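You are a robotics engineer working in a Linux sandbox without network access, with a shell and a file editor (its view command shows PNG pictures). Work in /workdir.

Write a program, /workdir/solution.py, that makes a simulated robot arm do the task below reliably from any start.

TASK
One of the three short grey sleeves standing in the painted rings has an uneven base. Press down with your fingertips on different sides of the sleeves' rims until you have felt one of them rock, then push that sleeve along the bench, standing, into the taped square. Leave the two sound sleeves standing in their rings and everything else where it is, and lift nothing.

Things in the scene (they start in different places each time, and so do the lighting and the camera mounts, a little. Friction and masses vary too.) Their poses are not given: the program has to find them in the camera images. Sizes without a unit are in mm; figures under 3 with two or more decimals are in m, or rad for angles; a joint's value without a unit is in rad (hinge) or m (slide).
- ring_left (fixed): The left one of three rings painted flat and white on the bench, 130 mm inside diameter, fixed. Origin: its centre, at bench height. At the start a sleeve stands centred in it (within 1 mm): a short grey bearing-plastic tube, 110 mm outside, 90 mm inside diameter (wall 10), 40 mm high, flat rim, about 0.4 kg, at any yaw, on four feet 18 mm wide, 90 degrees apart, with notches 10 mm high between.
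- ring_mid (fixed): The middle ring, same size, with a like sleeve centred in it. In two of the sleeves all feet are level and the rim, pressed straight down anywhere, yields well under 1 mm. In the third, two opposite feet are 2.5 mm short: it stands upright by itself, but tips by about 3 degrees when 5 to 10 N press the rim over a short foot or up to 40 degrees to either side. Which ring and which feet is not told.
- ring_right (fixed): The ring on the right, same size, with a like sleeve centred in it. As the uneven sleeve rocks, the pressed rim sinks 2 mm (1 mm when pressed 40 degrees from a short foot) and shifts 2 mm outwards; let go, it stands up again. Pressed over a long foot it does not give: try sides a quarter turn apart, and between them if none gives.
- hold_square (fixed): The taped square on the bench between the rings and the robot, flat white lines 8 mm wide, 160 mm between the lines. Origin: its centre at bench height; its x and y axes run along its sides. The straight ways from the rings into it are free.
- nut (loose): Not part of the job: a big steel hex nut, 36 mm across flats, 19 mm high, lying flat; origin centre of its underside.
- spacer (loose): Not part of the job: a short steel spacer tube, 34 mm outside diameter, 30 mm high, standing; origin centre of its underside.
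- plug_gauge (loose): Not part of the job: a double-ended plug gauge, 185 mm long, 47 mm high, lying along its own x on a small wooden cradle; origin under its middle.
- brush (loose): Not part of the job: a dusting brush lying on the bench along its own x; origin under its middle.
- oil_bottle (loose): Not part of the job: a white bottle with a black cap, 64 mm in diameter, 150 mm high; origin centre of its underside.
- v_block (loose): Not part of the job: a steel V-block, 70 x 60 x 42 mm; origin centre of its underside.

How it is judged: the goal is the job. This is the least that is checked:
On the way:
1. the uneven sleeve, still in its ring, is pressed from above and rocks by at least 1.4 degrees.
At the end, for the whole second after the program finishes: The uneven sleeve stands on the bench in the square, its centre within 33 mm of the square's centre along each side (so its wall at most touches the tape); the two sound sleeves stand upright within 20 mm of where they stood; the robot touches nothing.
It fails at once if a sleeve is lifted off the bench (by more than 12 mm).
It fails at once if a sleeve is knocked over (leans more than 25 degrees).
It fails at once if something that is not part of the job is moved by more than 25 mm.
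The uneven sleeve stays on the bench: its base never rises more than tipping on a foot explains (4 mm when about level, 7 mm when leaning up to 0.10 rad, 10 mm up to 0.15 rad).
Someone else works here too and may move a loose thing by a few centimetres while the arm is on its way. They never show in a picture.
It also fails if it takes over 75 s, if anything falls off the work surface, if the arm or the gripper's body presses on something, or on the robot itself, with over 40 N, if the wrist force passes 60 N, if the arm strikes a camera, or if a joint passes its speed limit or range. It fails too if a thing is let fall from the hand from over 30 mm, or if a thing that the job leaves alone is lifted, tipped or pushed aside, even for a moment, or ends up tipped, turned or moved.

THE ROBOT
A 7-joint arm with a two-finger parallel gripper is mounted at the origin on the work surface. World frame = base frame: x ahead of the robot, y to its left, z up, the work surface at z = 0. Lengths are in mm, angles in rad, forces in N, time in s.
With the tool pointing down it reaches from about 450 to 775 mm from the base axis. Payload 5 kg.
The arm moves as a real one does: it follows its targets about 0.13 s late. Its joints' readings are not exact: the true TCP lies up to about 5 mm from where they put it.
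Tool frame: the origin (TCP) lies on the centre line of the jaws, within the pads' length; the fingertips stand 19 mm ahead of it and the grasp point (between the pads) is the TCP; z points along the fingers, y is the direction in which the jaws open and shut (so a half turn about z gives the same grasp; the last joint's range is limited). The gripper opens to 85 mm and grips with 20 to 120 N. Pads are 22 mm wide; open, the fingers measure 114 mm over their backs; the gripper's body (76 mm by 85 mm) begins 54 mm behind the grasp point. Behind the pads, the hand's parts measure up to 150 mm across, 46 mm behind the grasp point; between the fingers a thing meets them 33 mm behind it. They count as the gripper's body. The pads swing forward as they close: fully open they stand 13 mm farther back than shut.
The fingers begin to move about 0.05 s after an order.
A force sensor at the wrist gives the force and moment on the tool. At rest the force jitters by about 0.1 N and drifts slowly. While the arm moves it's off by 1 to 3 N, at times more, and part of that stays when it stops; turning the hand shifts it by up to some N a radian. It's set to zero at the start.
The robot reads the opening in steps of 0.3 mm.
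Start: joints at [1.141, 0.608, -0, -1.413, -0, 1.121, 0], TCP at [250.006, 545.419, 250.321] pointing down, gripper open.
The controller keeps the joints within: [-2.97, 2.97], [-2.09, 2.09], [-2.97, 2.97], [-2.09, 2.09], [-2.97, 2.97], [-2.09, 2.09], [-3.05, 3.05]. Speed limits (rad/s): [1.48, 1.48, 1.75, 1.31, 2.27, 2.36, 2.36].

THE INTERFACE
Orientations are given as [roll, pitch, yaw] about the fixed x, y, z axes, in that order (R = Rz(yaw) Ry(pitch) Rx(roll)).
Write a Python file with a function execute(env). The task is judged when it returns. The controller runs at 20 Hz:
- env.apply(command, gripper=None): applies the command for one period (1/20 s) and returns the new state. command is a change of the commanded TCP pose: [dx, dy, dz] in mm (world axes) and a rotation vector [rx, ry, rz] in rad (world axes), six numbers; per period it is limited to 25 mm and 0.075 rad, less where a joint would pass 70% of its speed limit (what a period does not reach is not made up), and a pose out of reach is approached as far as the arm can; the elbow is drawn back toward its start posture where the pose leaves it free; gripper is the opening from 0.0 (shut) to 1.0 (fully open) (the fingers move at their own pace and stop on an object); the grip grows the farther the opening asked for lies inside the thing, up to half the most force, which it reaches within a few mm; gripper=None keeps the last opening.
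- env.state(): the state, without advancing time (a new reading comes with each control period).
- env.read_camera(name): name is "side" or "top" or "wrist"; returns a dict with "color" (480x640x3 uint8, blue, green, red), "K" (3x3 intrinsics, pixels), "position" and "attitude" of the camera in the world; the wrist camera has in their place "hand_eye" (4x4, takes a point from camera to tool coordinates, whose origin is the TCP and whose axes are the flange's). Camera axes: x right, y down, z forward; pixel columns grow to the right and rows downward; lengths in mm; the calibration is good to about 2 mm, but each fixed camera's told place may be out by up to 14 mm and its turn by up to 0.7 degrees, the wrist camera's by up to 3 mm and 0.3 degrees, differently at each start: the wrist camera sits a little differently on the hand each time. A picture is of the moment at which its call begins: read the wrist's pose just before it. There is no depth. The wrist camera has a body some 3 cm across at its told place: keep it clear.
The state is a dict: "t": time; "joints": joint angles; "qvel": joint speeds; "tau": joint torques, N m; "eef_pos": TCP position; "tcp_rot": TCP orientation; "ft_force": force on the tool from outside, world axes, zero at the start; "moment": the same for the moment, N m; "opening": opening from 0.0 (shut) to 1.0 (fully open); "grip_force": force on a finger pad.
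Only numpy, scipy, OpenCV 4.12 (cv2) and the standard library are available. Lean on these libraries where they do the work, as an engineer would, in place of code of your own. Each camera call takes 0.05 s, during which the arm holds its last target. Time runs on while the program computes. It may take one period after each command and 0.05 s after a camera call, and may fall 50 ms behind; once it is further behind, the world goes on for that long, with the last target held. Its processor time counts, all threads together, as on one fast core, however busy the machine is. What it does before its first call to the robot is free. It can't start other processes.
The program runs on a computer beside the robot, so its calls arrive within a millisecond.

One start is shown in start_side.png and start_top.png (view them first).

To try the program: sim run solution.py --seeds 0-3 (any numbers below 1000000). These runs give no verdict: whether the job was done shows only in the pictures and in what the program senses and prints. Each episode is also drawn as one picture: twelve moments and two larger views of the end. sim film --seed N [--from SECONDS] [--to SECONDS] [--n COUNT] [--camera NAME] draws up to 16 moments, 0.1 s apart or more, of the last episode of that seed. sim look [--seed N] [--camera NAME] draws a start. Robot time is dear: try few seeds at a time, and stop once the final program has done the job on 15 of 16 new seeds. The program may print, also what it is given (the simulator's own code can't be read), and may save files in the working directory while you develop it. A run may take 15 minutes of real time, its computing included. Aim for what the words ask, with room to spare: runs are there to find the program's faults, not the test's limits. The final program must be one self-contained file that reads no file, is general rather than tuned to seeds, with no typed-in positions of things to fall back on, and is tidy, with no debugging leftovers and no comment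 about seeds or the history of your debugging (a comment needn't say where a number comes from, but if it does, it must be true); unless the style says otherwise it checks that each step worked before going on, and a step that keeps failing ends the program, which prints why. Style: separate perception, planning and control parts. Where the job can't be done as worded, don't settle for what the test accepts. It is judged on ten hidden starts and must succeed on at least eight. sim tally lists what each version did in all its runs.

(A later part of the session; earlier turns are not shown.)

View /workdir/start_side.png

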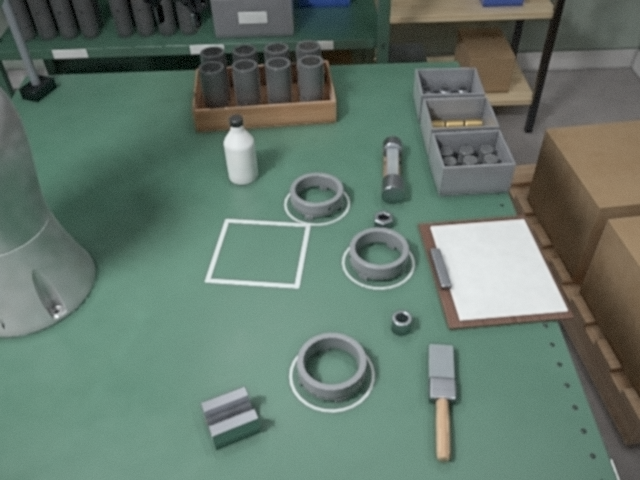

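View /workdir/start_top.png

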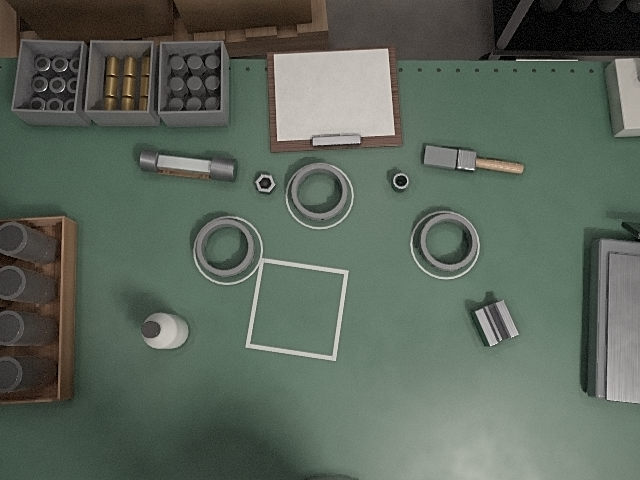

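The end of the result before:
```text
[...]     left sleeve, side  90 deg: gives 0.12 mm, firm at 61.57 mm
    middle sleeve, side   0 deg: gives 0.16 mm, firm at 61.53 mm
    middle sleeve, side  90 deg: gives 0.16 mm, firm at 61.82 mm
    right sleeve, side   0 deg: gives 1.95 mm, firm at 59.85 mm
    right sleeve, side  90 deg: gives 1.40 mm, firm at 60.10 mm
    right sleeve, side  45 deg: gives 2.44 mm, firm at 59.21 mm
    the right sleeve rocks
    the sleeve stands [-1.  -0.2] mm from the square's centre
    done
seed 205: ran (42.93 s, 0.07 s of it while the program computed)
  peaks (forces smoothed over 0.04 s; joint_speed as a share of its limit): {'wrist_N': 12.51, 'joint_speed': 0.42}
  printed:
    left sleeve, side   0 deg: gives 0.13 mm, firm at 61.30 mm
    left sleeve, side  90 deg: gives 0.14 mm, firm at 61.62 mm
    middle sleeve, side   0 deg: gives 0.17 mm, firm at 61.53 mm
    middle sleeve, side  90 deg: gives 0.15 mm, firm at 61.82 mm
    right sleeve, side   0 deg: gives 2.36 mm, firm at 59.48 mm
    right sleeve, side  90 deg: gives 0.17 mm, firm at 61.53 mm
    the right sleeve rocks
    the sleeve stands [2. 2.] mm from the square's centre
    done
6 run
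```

```bash
cd /workdir; sim run solution.py --seeds 206-215 | grep -v drawn; sim tally | tail -1
python3 - <<'E'
import cv2,glob,numpy as np
B=[]
for s in range(200,216):
    f=cv2.imread(glob.glob(f'pics/film_*_{s}.png')[0]);B.append(np.hstack([cv2.resize(f[675:,:600],(240,180)),cv2.resize(f[450:675,900:],(240,180))]))
cv2.imwrite('m2.png',np.vstack([np.hstack(B[i:i+4]) for i in range(0,16,4)]))
E
cat solution.py
```

View /workdir/m2.png

```text
seed 206: ran (43.93 s, 0.07 s of it while the program computed)
  peaks (forces smoothed over 0.04 s; joint_speed as a share of its limit): {'wrist_N': 12.95, 'joint_speed': 0.43}
  printed:
    left sleeve, side   0 deg: gives 0.13 mm, firm at 61.30 mm
    left sleeve, side  90 deg: gives 0.16 mm, firm at 61.60 mm
    middle sleeve, side   0 deg: gives 0.15 mm, firm at 61.53 mm
    middle sleeve, side  90 deg: gives 0.16 mm, firm at 61.86 mm
    right sleeve, side   0 deg: gives 1.59 mm, firm at 59.78 mm
    right sleeve, side  90 deg: gives 1.61 mm, firm at 60.08 mm
    right sleeve, side  45 deg: gives 0.14 mm, firm at 61.75 mm
    the right sleeve rocks
    the sleeve stands [ 2.5 -3.5] mm from the square's centre
    done
seed 207: ran (41.43 s, 0.07 s of it while the program computed)
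  peaks (forces smoothed over 0.04 s; joint_speed as a share of its limit): {'wrist_N': 13.56, 'joint_speed': 0.4}
  printed:
    left sleeve, side   0 deg: gives 0.17 mm, firm at 61.16 mm
    left sleeve, side  90 deg: gives 0.14 mm, firm at 61.45 mm
    middle sleeve, side   0 deg: gives 0.11 mm, firm at 61.56 mm
    middle sleeve, side  90 deg: gives 0.13 mm, firm at 61.87 mm
    right sleeve, side   0 deg: gives 2.08 mm, firm at 59.36 mm
    right sleeve, side  90 deg: gives 0.35 mm, firm at 61.42 mm
    the right sleeve rocks
    the sleeve stands [4.1 0.7] mm from the square's centre
    done
seed 208: ran (32.47 s, 0.07 s of it while the program computed)
  peaks (forces smoothed over 0.04 s; joint_speed as a share of its limit): {'wrist_N': 12.08, 'joint_speed': 0.49}
  printed:
    left sleeve, side   0 deg: gives 0.15 mm, firm at 61.38 mm
    left sleeve, side  90 deg: gives 0.16 mm, firm at 61.69 mm
    middle sleeve, side   0 deg: gives 0.14 mm, firm at 61.54 mm
    middle sleeve, side  90 deg: gives 2.35 mm, firm at 59.61 mm
    the middle sleeve rocks
    the sleeve stands [-0.9 -0.2] mm from the square's centre
    done
seed 209: ran (32.32 s, 0.07 s of it while the program computed)
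  peaks (forces smoothed over 0.04 s; joint_speed as a share of its limit): {'wrist_N': 11.31, 'joint_speed': 0.55}
  printed:
    left sleeve, side   0 deg: gives 0.19 mm, firm at 61.68 mm
    left sleeve, side  90 deg: gives 0.14 mm, firm at 61.46 mm
    middle sleeve, side   0 deg: gives 0.14 mm, firm at 61.46 mm
    middle sleeve, side  90 deg: gives 2.34 mm, firm at 59.51 mm
    the middle sleeve rocks
    the sleeve stands [1.9 1.3] mm from the square's centre
    done
seed 210: ran (41.01 s, 0.06 s of it while the program computed)
  peaks (forces smoothed over 0.04 s; joint_speed as a share of its limit): {'wrist_N': 12.84, 'joint_speed': 0.41}
  printed:
    left sleeve, side   0 deg: gives 0.13 mm, firm at 61.30 mm
    left sleeve, side  90 deg: gives 0.18 mm, firm at 61.60 mm
    middle sleeve, side   0 deg: gives 0.16 mm, firm at 61.56 mm
    middle sleeve, side  90 deg: gives 0.17 mm, firm at 61.87 mm
    right sleeve, side   0 deg: gives 0.16 mm, firm at 61.15 mm
    right sleeve, side  90 deg: gives 2.24 mm, firm at 59.35 mm
    the right sleeve rocks
    the sleeve stands [-1.5 -2.9] mm from the square's centre
    done
seed 211: ran (23.82 s, 0.07 s of it while the program computed)
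  peaks (forces smoothed over 0.04 s; joint_speed as a share of its limit): {'wrist_N': 11.02, 'joint_speed': 0.4}
  printed:
    left sleeve, side   0 deg: gives 0.25 mm, firm at 61.62 mm
    left sleeve, side  90 deg: gives 2.25 mm, firm at 59.30 mm
    the left sleeve rocks
    the sleeve stands [-0.9  6.1] mm from the square's centre
    done
seed 212: ran (32.27 s, 0.07 s of it while the program computed)
  peaks (forces smoothed over 0.04 s; joint_speed as a share of its limit): {'wrist_N': 13.2, 'joint_speed': 0.52}
  printed:
    left sleeve, side   0 deg: gives 0.14 mm, firm at 61.20 mm
    left sleeve, side  90 deg: gives 0.15 mm, firm at 61.48 mm
    middle sleeve, side   0 deg: gives 2.37 mm, firm at 59.27 mm
    middle sleeve, side  90 deg: gives 0.14 mm, firm at 61.84 mm
    the middle sleeve rocks
    the sleeve stands [-3.7  4.1] mm from the square's centre
    done
seed 213: ran (42.62 s, 0.07 s of it while the program computed)
  peaks (forces smoothed over 0.04 s; joint_speed as a share of its limit): {'wrist_N': 12.65, 'joint_speed': 0.42}
  printed:
    left sleeve, side   0 deg: gives 0.14 mm, firm at 61.29 mm
    left sleeve, side  90 deg: gives 0.16 mm, firm at 61.60 mm
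    middle sleeve, side   0 deg: gives 0.15 mm, firm at 61.55 mm
    middle sleeve, side  90 deg: gives 0.17 mm, firm at 61.85 mm
    right sleeve, side   0 deg: gives 2.11 mm, firm at 59.37 mm
    right sleeve, side  90 deg: gives 0.43 mm, firm at 61.38 mm
    the right sleeve rocks
    the sleeve stands [-0.8 -2.1] mm from the square's centre
    done
seed 214: ran (36.07 s, 0.07 s of it while the program computed)
  peaks (forces smoothed over 0.04 s; joint_speed as a share of its limit): {'wrist_N': 12.22, 'joint_speed': 0.52}
  printed:
    left sleeve, side   0 deg: gives 0.13 mm, firm at 61.60 mm
    left sleeve, side  90 deg: gives 0.15 mm, firm at 61.39 mm
    middle sleeve, side   0 deg: gives 1.69 mm, firm at 59.99 mm
    middle sleeve, side  90 deg: gives 1.69 mm, firm at 60.33 mm
    middle sleeve, side  45 deg: gives 2.54 mm, firm at 59.30 mm
    the middle sleeve rocks
    the sleeve stands [-0.3 -2. ] mm from the square's centre
    done
seed 215: ran (40.67 s, 0.07 s of it while the program computed)
  peaks (forces smoothed over 0.04 s; joint_speed as a share of its limit): {'wrist_N': 15.01, 'joint_speed': 0.48}
  printed:
    left sleeve, side   0 deg: gives 0.14 mm, firm at 61.28 mm
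    left sleeve, side  90 deg: gives 0.16 mm, firm at 61.58 mm
    middle sleeve, side   0 deg: gives 0.15 mm, firm at 61.60 mm
    middle sleeve, side  90 deg: gives 0.15 mm, firm at 61.89 mm
    right sleeve, side   0 deg: gives 2.25 mm, firm at 59.05 mm
    right sleeve, side  90 deg: gives 0.22 mm, firm at 61.40 mm
    the right sleeve rocks
    the sleeve stands [ 1.1 -1. ] mm from the square's centre
    done
10 run
version 8, solution.py as it stands: 18 runs, on seeds 111,114,200-215; peak wrist force 15 N, highest fall 0 mm, largest shift of a thing to be left alone 0 mm
"""Find the sleeve that rocks by pressing on the rims, then push it into the taped square.

Parts: perception (pictures and force traces -> measurements), planning (measurements ->
poses and decisions), control (poses -> arm commands), and the job that ties them together.
Units are mm, rad, N and s. The tool always points down, so a pose is a position and a yaw.
"""
from collections import namedtuple
from dataclasses import dataclass, field

import cv2
import numpy as np
from scipy.spatial.transform import Rotation

# Scene
SLEEVE_R, BORE_R, SLEEVE_H = 55.0, 45.0, 40.0
RING_R = 67.0                 # middle of the painted line
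SQUARE_HALF, TAPE_W = 84.0, 8.0   # from the centre to the middle of the tape; tape width
SEARCH_CENTRE, SEARCH_HALF_SIZE = np.array([535, 0]), np.array([300, 480])   # bench ahead

# Robot
PERIOD = 0.05
TIP_AHEAD = 19.0              # shut fingertips ahead of the TCP
PAD_HALF_W = 11.0
FINGER_T = 15.0               # one finger, from its pad to its back
FULL_OPENING = 85.0
HAND_ROOM = 120.0             # the hand's half width, and room for a thing to be moved nearer
REACH = (422.0, 775.0)        # from the base axis, short of the elbow's limits
TIME_LIMIT = 75.0

# Pressing
PRESS_R = (SLEEVE_R + BORE_R) / 2
TOUCH_N, FIRM_N = 0.8, 9.0
SUSPECT_GIVE, ROCK_GIVE = 0.65, 1.3   # travel from first touch to firm, mm
ROCK_DEPTH = 0.8              # a rocked side ends this far below the sleeve's firmest side

# Pushing
PUSH_GAP = 56.0               # the two fingers form a fork that keeps the sleeve centred
PUSH_TIP_Z = 16.0             # low on the wall, but above the notches
PUSH_TIP_RETREAT = 4.0        # the tips stand about this much farther back at PUSH_GAP
PUSH_OFFSET = np.sqrt(SLEEVE_R**2 - (PUSH_GAP / 2)**2) + PAD_HALF_W
PUSH_RUN_UP = 10.0
GOAL_TOLERANCE = 15.0

VIEW_Z = 195.0                # TCP height for looking and travelling; the tips clear the bottle


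class StepFailed(Exception):
    """A step did not work; the message says why."""


def unit(angle):
    return np.array([np.cos(angle), np.sin(angle)])


def bearing(vector):
    return float(np.arctan2(vector[1], vector[0]))


def wrap(angle):
    return (angle + np.pi) % (2 * np.pi) - np.pi


# ---------------------------------------------------------------------------- perception

Picture = namedtuple("Picture", "color K rotation position")
Square = namedtuple("Square", "centre yaw")
Press = namedtuple("Press", "touch_z firm_z give")


def fixed_picture(frame):
    rotation = Rotation.from_euler("xyz", frame["attitude"]).as_matrix()
    return Picture(frame["color"], np.array(frame["K"]), rotation, np.array(frame["position"]))


def wrist_picture(frame, state):
    tool = Rotation.from_euler("xyz", state["tcp_rot"]).as_matrix()
    hand_eye = np.array(frame["hand_eye"])
    return Picture(frame["color"], np.array(frame["K"]), tool @ hand_eye[:3, :3],
                   state["eef_pos"] + tool @ hand_eye[:3, 3])


class PlanView:
    """A picture redrawn on a level plane at height z: columns run along x, rows along y."""

    def __init__(self, picture, centre, half_size, res, z=0.0):
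        self.res = res
        self.origin = np.asarray(centre, float) - half_size
        size = np.broadcast_to(np.asarray(half_size) * 2 / res + 1, 2).astype(int)
        plane = np.array([[res, 0, self.origin[0]], [0, res, self.origin[1]], [0, 0, z]])
        plane[:, 2] -= picture.position
        self.color = cv2.warpPerspective(
            picture.color, picture.K @ picture.rotation.T @ plane, tuple(size),
            flags=cv2.INTER_LINEAR | cv2.WARP_INVERSE_MAP, borderMode=cv2.BORDER_REPLICATE)

    def world(self, pixel):
        return self.origin + np.asarray(pixel) * self.res

    def pixel(self, point):
        return (np.asarray(point) - self.origin) / self.res

    def grid(self, half_size):
        """x and y offsets of the cells of a centred square kernel."""
        steps = np.arange(-int(half_size / self.res), int(half_size / self.res) + 1)
        return np.meshgrid(*[(steps * self.res).astype(np.float32)] * 2)

    def disc(self, diameter):
        return cv2.getStructuringElement(cv2.MORPH_ELLIPSE, (int(diameter / self.res) | 1,) * 2)

    def distance_from(self, point):
        rows, columns = np.indices(self.color.shape[:2])
        u, v = self.pixel(point)
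        return np.hypot(columns - u, rows - v) * self.res

    def sample(self, image, points):
        pixels = self.pixel(points).astype(np.float32)
        return cv2.remap(image, pixels[..., 0], pixels[..., 1], cv2.INTER_LINEAR,
                         borderMode=cv2.BORDER_REPLICATE)


def white_lines(view):
    """0..1: how clearly each cell lies on a thin line that is whiter than its surroundings."""
    whiteness = cv2.GaussianBlur(view.color.min(axis=2), (3, 3), 0.6)
    ridge = cv2.morphologyEx(whiteness, cv2.MORPH_TOPHAT, view.disc(2 * TAPE_W + 2))
    return np.clip(ridge.astype(np.float32) / 35, 0, 1)


def line_response(lines, distance, clear_at):
    """Mean line strength on an outline minus that beside it, for every place of the outline."""
    on = np.exp(-distance**2 / 8)
    beside = sum(np.exp(-(distance - offset)**2 / 8) for offset in clear_at)
    return cv2.filter2D(lines, -1, on / on.sum() - beside / beside.sum(),
                        borderType=cv2.BORDER_CONSTANT)


def find_rings(view):
    """Centres of the three painted rings."""
    x, y = view.grid(RING_R + 14)
    response = line_response(white_lines(view), np.hypot(x, y) - RING_R, clear_at=[8])
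    centres = []
    for _ in range(3):
        _, score, _, pixel = cv2.minMaxLoc(response)
        if score < 0.3:
            raise StepFailed("fewer than three painted rings can be seen")
        centres.append(view.world(pixel))
        cv2.circle(response, pixel, int(2 * SLEEVE_R / view.res), 0, -1)
    return centres


def find_square(view, yaws):
    """The taped square, trying each of the given yaws."""
    lines = white_lines(view)
    x, y = view.grid((SQUARE_HALF + 14) * np.sqrt(2))
    matches = []
    for yaw in yaws:
        c, s = unit(yaw).astype(np.float32)
        distance = np.maximum(abs(c * x + s * y), abs(c * y - s * x)) - SQUARE_HALF
        response = line_response(lines, distance, clear_at=[-10, 10])
        _, score, _, pixel = cv2.minMaxLoc(response)
        matches.append((score, Square(view.world(pixel), yaw)))
    score, square = max(matches, key=lambda match: match[0])
    if score < 0.3:
        raise StepFailed("the taped square cannot be seen")
    return square


def find_rim(picture, near, search):
    """Centre of the sleeve's rim that lies within about `search` of `near`."""
    view = PlanView(picture, near, search + SLEEVE_R + 8, 1.0, z=SLEEVE_H)
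    color = cv2.GaussianBlur(view.color.astype(np.float32), (0, 0), 0.7)

    # An edge votes for the centres from which it would run along the rim's outer or inner
    # circle. Doubled angles ignore which side is lighter; strong edges get no extra say.
    gx, gy = (cv2.Sobel(color, -1, dx, 1 - dx, scale=1 / 8) for dx in (1, 0))
    energy = (gx * gx + gy * gy).sum(axis=2) + 30
    x, y = view.grid(SLEEVE_R + 5)
    radius, angle = np.hypot(x, y), np.arctan2(y, x)
    band = np.exp(-(radius - SLEEVE_R)**2 / 4) + np.exp(-(radius - BORE_R)**2 / 4)
    band /= band.sum()
    votes = (cv2.filter2D((gx * gx - gy * gy).sum(axis=2) / energy, -1, band * np.cos(2 * angle))
             + cv2.filter2D((2 * gx * gy).sum(axis=2) / energy, -1, band * np.sin(2 * angle)))
    in_range = (view.distance_from(near) <= search).astype(np.uint8)
    _, score, _, pixel = cv2.minMaxLoc(votes, in_range)
    if score < 0.45:
        raise StepFailed(f"no sleeve's rim can be seen near {np.round(near)}")
    return view.world(pixel)


def off_bench(view, sleeves):
    """Mask of what is much less green than the bench around it, sleeves and rings apart."""
    color = cv2.GaussianBlur(view.color.astype(np.float32), (0, 0), 1.5 / view.res + 0.4)
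    green = (color[..., 1] - (color[..., 0] + color[..., 2]) / 2) / (color[..., 1] + 10)
    green = np.clip(green * 600, 0, 255).astype(np.uint8)
    bench = cv2.morphologyEx(green, cv2.MORPH_CLOSE, np.ones((int(100 / view.res) | 1,) * 2))
    mask = ((green < 0.5 * bench) & (bench > 25)).astype(np.uint8)
    for centre in sleeves:
        mask[view.distance_from(centre) < RING_R + 5] = 0
    return mask


def find_bulky_things(view, sleeves):
    """Mask of the things wide enough to be the bottle, which is tall enough to meet the hand."""
    return cv2.morphologyEx(off_bench(view, sleeves), cv2.MORPH_OPEN, view.disc(54))


def find_things_beside(view, sleeve):
    """Mask of anything near the sleeve on which a finger could come down."""
    mask = cv2.morphologyEx(off_bench(view, [sleeve]), cv2.MORPH_CLOSE, view.disc(24))
< truncated lines 320-342 >
...())


def read_press(heights, forces):
    """Where a press first touched and where it was firm, from a trace that ends firm."""
    def height_at(level):
        i = np.flatnonzero(forces < level)[-1]
        return float(np.interp(level, forces[i:i + 2], heights[i:i + 2]))

    touch_z, firm_z = height_at(TOUCH_N), height_at(FIRM_N)
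    return Press(touch_z, firm_z, touch_z - firm_z)


# ------------------------------------------------------------------------------ planning

Push = namedtuple("Push", "start end yaw")

# Opposite sides of a rim behave alike, so sides are named by an angle modulo a half turn.
QUARTER_SIDES = np.radians([0, 90])
BETWEEN_SIDES = np.radians([45, 135])


@dataclass
class Sleeve:
    name: str
    ring: np.ndarray                  # as the top camera puts it
    centre: np.ndarray = None         # as the wrist camera puts it
    presses: list = field(default_factory=list)

    @property
    def yaw(self):
        """One hand yaw for all presses on this sleeve, so that their heights compare."""
        return bearing(self.ring)

    @property
    def level(self):
        """TCP height at which the shut fingertips are firm on the upright rim."""
        return max(press.firm_z for press in self.presses)

    def is_suspect(self):
        return any(press.give > SUSPECT_GIVE or self.level - press.firm_z > ROCK_DEPTH
                   for press in self.presses)

    def has_rocked(self):
        """One side gave way under the fingertips and ended lower than another side."""
        return any(press.give > ROCK_GIVE and self.level - press.firm_z > ROCK_DEPTH
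                   for press in self.presses)


def reachable(point):
    return REACH[0] <= np.linalg.norm(point) <= REACH[1]


def view_point(target, yaw):
    """Where the TCP goes so that the wrist camera sees `target` beyond the fingers."""
    point = target - 28 * unit(yaw)
    distance = np.linalg.norm(point)
    return point * np.clip(distance, REACH[0] + 30, REACH[1] - 30) / distance


def press_point(sleeve, side, clearance, middle):
    """Of this side's two opposite rim points, the one with more room for the hand.

    If both have enough, the one nearer `middle`, the open ground between the rings.
    """
    points = [sleeve.centre + sign * PRESS_R * unit(sleeve.yaw + side) for sign in (1, -1)]
    points = [point for point in points if reachable(point)]
    if not points:
        raise StepFailed(f"the rim of the {sleeve.name} sleeve is out of reach")
    return max(points, key=lambda p: (min(clearance(p), HAND_ROOM), -np.linalg.norm(p - middle)))


def plan_push(centre, goal, clearance):
    """A straight push from behind; the fork comes in askew if that gives the fingers room."""
    for skew in np.radians([0, 10, -10, 20, -20]):
        yaw = bearing(centre - goal) + skew
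        back, across = unit(yaw), unit(yaw + np.pi / 2)
        start = centre + (PUSH_OFFSET + PUSH_RUN_UP) * back
        end = goal + PUSH_OFFSET * back
        fingers = [start + sign * (PUSH_GAP + FINGER_T) / 2 * across for sign in (1, -1)]
        if reachable(start) and reachable(end) and clearance(fingers) > PAD_HALF_W + 5:
            return Push(start, end, yaw)
    raise StepFailed("there is no room within reach for the fingers behind the sleeve")


def offset_in_square(point, square):
    return np.array([unit(square.yaw), unit(square.yaw + np.pi / 2)]) @ (point - square.centre)


# ------------------------------------------------------------------------------- control

class Arm:
    """Moves the downward tool along straight lines and keeps track of the commanded pose."""

    def __init__(self, env):
        self.env = env
        self.state = env.state()
        self.target = np.array(self.state["eef_pos"], float)
        self.yaw = float(self.state["tcp_rot"][2])
        self.gap = 0.0
        self.unloaded = self.force    # the sensor's reading when the hand last rested free

    @property
    def position(self):
        return np.array(self.state["eef_pos"])

    @property
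    def force(self):
        return np.array(self.state["ft_force"])

    def step(self, shift=(0.0, 0.0, 0.0), turn=0.0):
        self.state = self.env.apply([*shift, 0.0, 0.0, turn], gripper=self.gap / FULL_OPENING)
        self.target += shift
        self.yaw += turn

    def hold(self, seconds):
        """Keep still; returns the mean force meanwhile."""
        forces = []
        for _ in range(round(seconds / PERIOD)):
            self.step()
            forces.append(self.force)
        return np.mean(forces, axis=0)

    def glide(self, goal, yaw=None, speed=170.0, max_force=20.0):
        """One smooth straight move at the given mean speed, given up on meeting resistance."""
        shift = np.asarray(goal) - self.target
        turn = 0.0 if yaw is None else wrap(yaw) - self.yaw
        distance = np.linalg.norm(shift)
        duration = max(distance / speed, abs(turn) / 0.8, np.sqrt(distance / 250), PERIOD)
        phase = np.linspace(0, np.pi, int(np.ceil(duration / PERIOD)) + 1)
        heading = shift / max(distance, 1.0)
        for share in -np.diff(np.cos(phase)) / 2:
            self.step(shift * share, turn * share)
            if (self.unloaded - self.force) @ heading > max_force:
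                met = self.position
                self.step(met - self.target - 2 * heading)
                raise StepFailed(f"the hand met something at {np.round(met)}")

    def move(self, goal, yaw=None, tolerance=1.5, **limits):
        """Glide, come to rest and check the arrival, making up for any motion that was lost."""
        for _ in range(3):
            self.glide(goal, yaw, **limits)
            self.hold(0.3)
            if np.linalg.norm(self.position - goal) < tolerance:
                return
            self.hold(0.3)
            self.target, self.yaw = self.position, float(self.state["tcp_rot"][2])
        raise StepFailed(f"the arm does not reach {np.round(goal)}")

    def rise(self, z):
        if self.target[2] < z:
            self.glide([*self.target[:2], z], max_force=np.inf)

    def travel(self, point, yaw):
        """Up, then over everything to the viewing height above `point`."""
        self.rise(VIEW_Z - 15)
        self.move([*point, VIEW_Z], yaw, speed=230.0)

    def look(self):
        self.unloaded = self.hold(0.1)
        state = self.env.state()
        return wrist_picture(self.env.read_camera("wrist"), state)

    def sink(self, speed, until_force, lowest):
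        """Go down steadily until the force is felt; returns the heights and forces on the way."""
        self.unloaded = self.hold(0.2)
        heights, forces = [self.position[2]], [0.0]
        while forces[-1] < until_force:
            if self.target[2] < lowest:
                raise StepFailed(f"no rim was felt at {np.round(self.position[:2])}")
            self.step([0.0, 0.0, -speed * PERIOD])
            heights.append(self.position[2])
            forces.append(self.force[2] - self.unloaded[2])
        return np.array(heights), np.array(forces)

    def feel_height(self, lowest):
        """TCP height at which the fingertips meet what is below them."""
        heights, _ = self.sink(5.0, 1.8, lowest)
        self.step([0.0, 0.0, heights[-1] - self.target[2] + 1.0])
        self.hold(0.15)
        return heights[-1]

    def press(self, lowest):
        """Press slowly until firm, and let go."""
        trace = self.sink(2.4, FIRM_N, lowest)
        self.rise(trace[0][0] + 5)
        return read_press(*trace)


# ------------------------------------------------------------------------------- the job

def retry(action, arm, tries=2):
    """Repeat a step that failed; the last failure stands."""
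    for remaining in reversed(range(tries)):
        try:
            return action()
        except StepFailed as failure:
            if not remaining:
                raise
            print(f"trying again: {failure}")
            arm.hold(0.2)


class Job:
    def __init__(self, env):
        self.env = env
        self.arm = Arm(env)
        self.sleeves = []
        self.square = None
        self.hand_room = None
        self.rim_level = None         # TCP height of the last rim that was felt

    def run(self):
        retry(self.survey, self.arm)
        sleeve = self.find_uneven_sleeve()
        print(f"the {sleeve.name} sleeve rocks")
        self.deliver(sleeve)

    def check_time(self, needed):
        if self.arm.state["t"] + needed > TIME_LIMIT:
            raise StepFailed("there is no time left")

    def survey(self):
        """Rings, square and bulky things, from the top camera."""
        picture = fixed_picture(self.env.read_camera("top"))
        view = PlanView(picture, SEARCH_CENTRE, SEARCH_HALF_SIZE, 2.5)
        rings = sorted(find_rings(view), key=lambda centre: -centre[1])
        self.sleeves = [Sleeve(*pair) for pair in zip(("left", "middle", "right"), rings)]
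        rough = find_square(view, np.radians(np.arange(-45, 45, 5)))
        close_up = PlanView(picture, rough.centre, 140, 2.0)
        self.square = find_square(close_up, rough.yaw + np.radians(np.arange(-3, 4)))
        self.hand_room = Clearance(view, find_bulky_things(view, rings))

    def find_uneven_sleeve(self):
        """Sides a quarter turn apart on each sleeve; between them on doubt, or if none gives."""
        for sleeve in self.sleeves:
            self.test(sleeve, QUARTER_SIDES)
            if sleeve.is_suspect():
                self.press_sides(sleeve, BETWEEN_SIDES)
            if sleeve.has_rocked():
                return sleeve
        for sleeve in reversed(self.sleeves):
            self.test(sleeve, BETWEEN_SIDES)
            if sleeve.has_rocked():
                return sleeve
        raise StepFailed("none of the sleeves was felt to rock")

    def locate(self, sleeve, near, yaw, search):
        """Measure the sleeve's place with the wrist camera; returns the picture."""
        def attempt():
            picture = self.arm.look()
            sleeve.centre = find_rim(picture, near, search)
            return picture

        self.arm.travel(view_point(near, yaw), yaw)
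        return retry(attempt, self.arm)

    def top_camera_error(self):
        """What to add to a place from the top camera to get it as the wrist camera sees it."""
        errors = [s.centre - s.ring for s in self.sleeves if s.centre is not None]
        return np.mean(errors, axis=0) if errors else np.zeros(2)

    def test(self, sleeve, sides):
        self.check_time(20)
        self.locate(sleeve, sleeve.ring + self.top_camera_error(), sleeve.yaw, search=45)
        self.press_sides(sleeve, sides)

    def press_sides(self, sleeve, sides):
        for side in sides:
            if sleeve.has_rocked():
                return
            self.check_time(15)
            press = retry(lambda: self.press_side(sleeve, side), self.arm)
            sleeve.presses.append(press)
            self.rim_level = sleeve.level
            print(f"{sleeve.name} sleeve, side {np.degrees(side):3.0f} deg: "
                  f"gives {press.give:.2f} mm, firm at {press.firm_z:.2f} mm")

    def press_side(self, sleeve, side):
        arm, error = self.arm, self.top_camera_error()
        middle = np.mean([s.ring for s in self.sleeves], axis=0) + error
        point = press_point(sleeve, side, lambda p: self.hand_room(p - error), middle)
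        if sleeve.presses:
            touch_z = max(press.touch_z for press in sleeve.presses)
            arm.rise(touch_z + 6)
            arm.glide([*point, touch_z + 6])
        else:
            expected, margin = ((SLEEVE_H + TIP_AHEAD, 10) if self.rim_level is None
                                else (self.rim_level, 5))
            arm.rise(expected + margin)
            arm.move([*point, expected + margin], max_force=10.0)
            touch_z = arm.feel_height(lowest=expected - margin - 2)
        arm.move([*point, touch_z + 1.5], tolerance=0.6)
        return arm.press(lowest=touch_z - 5)

    def deliver(self, sleeve):
        """Push, look, and push again until the sleeve stands well inside the square."""
        goal = self.square.centre + self.top_camera_error()
        picture = self.locate(sleeve, sleeve.centre, bearing(sleeve.centre - goal), search=25)
        for _ in range(3):
            self.check_time(14)
            view = PlanView(picture, sleeve.centre, 150, 1.5)
            finger_room = Clearance(view, find_things_beside(view, sleeve.centre))
            push = plan_push(sleeve.centre, goal, finger_room)
            try:
                self.push(push, sleeve.level)
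            except StepFailed as failure:
                print(f"push interrupted: {failure}")
                near = self.withdraw(push, sleeve.level)
                picture = self.locate(sleeve, near, push.yaw, search=45)
                continue
            near = self.withdraw(push, sleeve.level)

            # Turned across the arm, the hand can look at the square without folding the arm up.
            yaw = bearing(goal) + np.copysign(np.radians(72), push.yaw - bearing(goal))
            picture = self.locate(sleeve, near, yaw, search=70)
            square = find_square(PlanView(picture, goal, 140, 2.0),
                                 self.square.yaw + np.radians(np.arange(-2, 3)))
            offset = offset_in_square(sleeve.centre, square)
            print(f"the sleeve stands {np.round(offset, 1)} mm from the square's centre")
            if abs(offset).max() <= GOAL_TOLERANCE:
                return
            goal = square.centre
        raise StepFailed("the sleeve does not get to the middle of the square")

    def push(self, push, rim_level):
        """Open the fork, lower it behind the sleeve, close up gently and push."""
        arm = self.arm
        z = rim_level - SLEEVE_H + PUSH_TIP_Z - PUSH_TIP_RETREAT
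        arm.gap = PUSH_GAP
        arm.glide([*push.start, VIEW_Z - 15], push.yaw, speed=100.0)
        arm.move([*push.start, rim_level + 6], max_force=10.0)
        arm.unloaded = arm.hold(0.1)
        if abs(arm.state["opening"] * FULL_OPENING - PUSH_GAP) > 4:
            raise StepFailed("the fingers did not open")
        arm.move([*push.start, z], speed=30.0, max_force=6.0)
        arm.glide([*(push.start - (PUSH_RUN_UP + 3) * unit(push.yaw)), z], speed=25.0)
        arm.move([*push.end, z], speed=70.0)

    def withdraw(self, push, rim_level):
        """Back off and lift the fork clear; returns where the sleeve should have been left."""
        arm = self.arm
        left_at = arm.position[:2] - PUSH_OFFSET * unit(push.yaw)
        arm.glide(arm.target + [*(5 * unit(push.yaw)), 0.0])
        arm.rise(rim_level + 20)
        arm.gap = 0.0
        return left_at


def execute(env):
    job = Job(env)
    try:
        job.run()
        print("done")
    except StepFailed as failure:
        print(f"stopped: {failure}")
        job.arm.rise(VIEW_Z)
        job.arm.hold(0.3)
```

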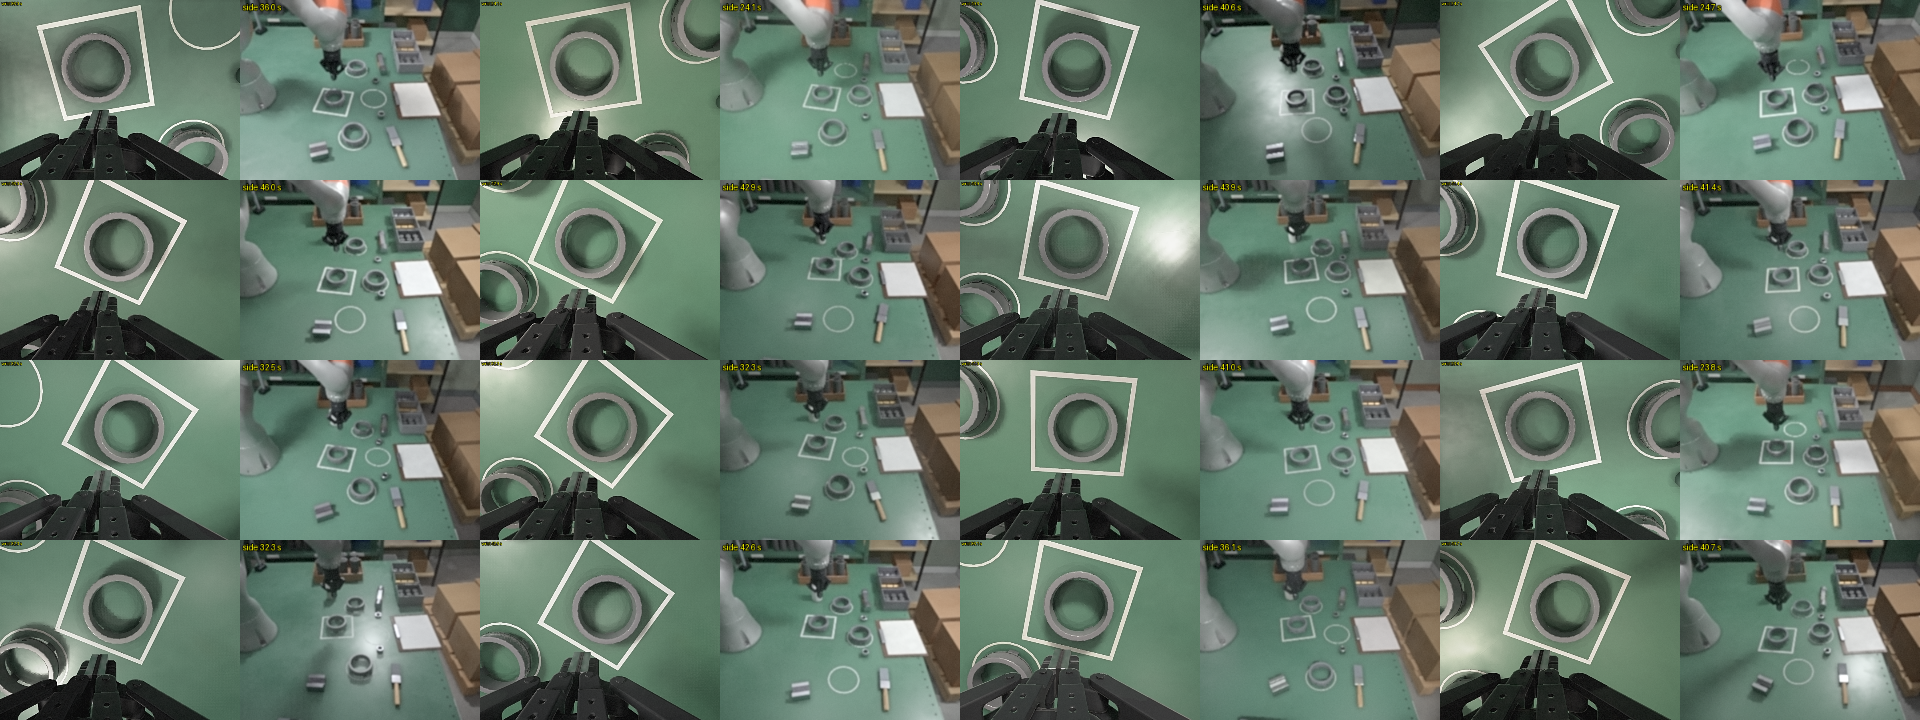

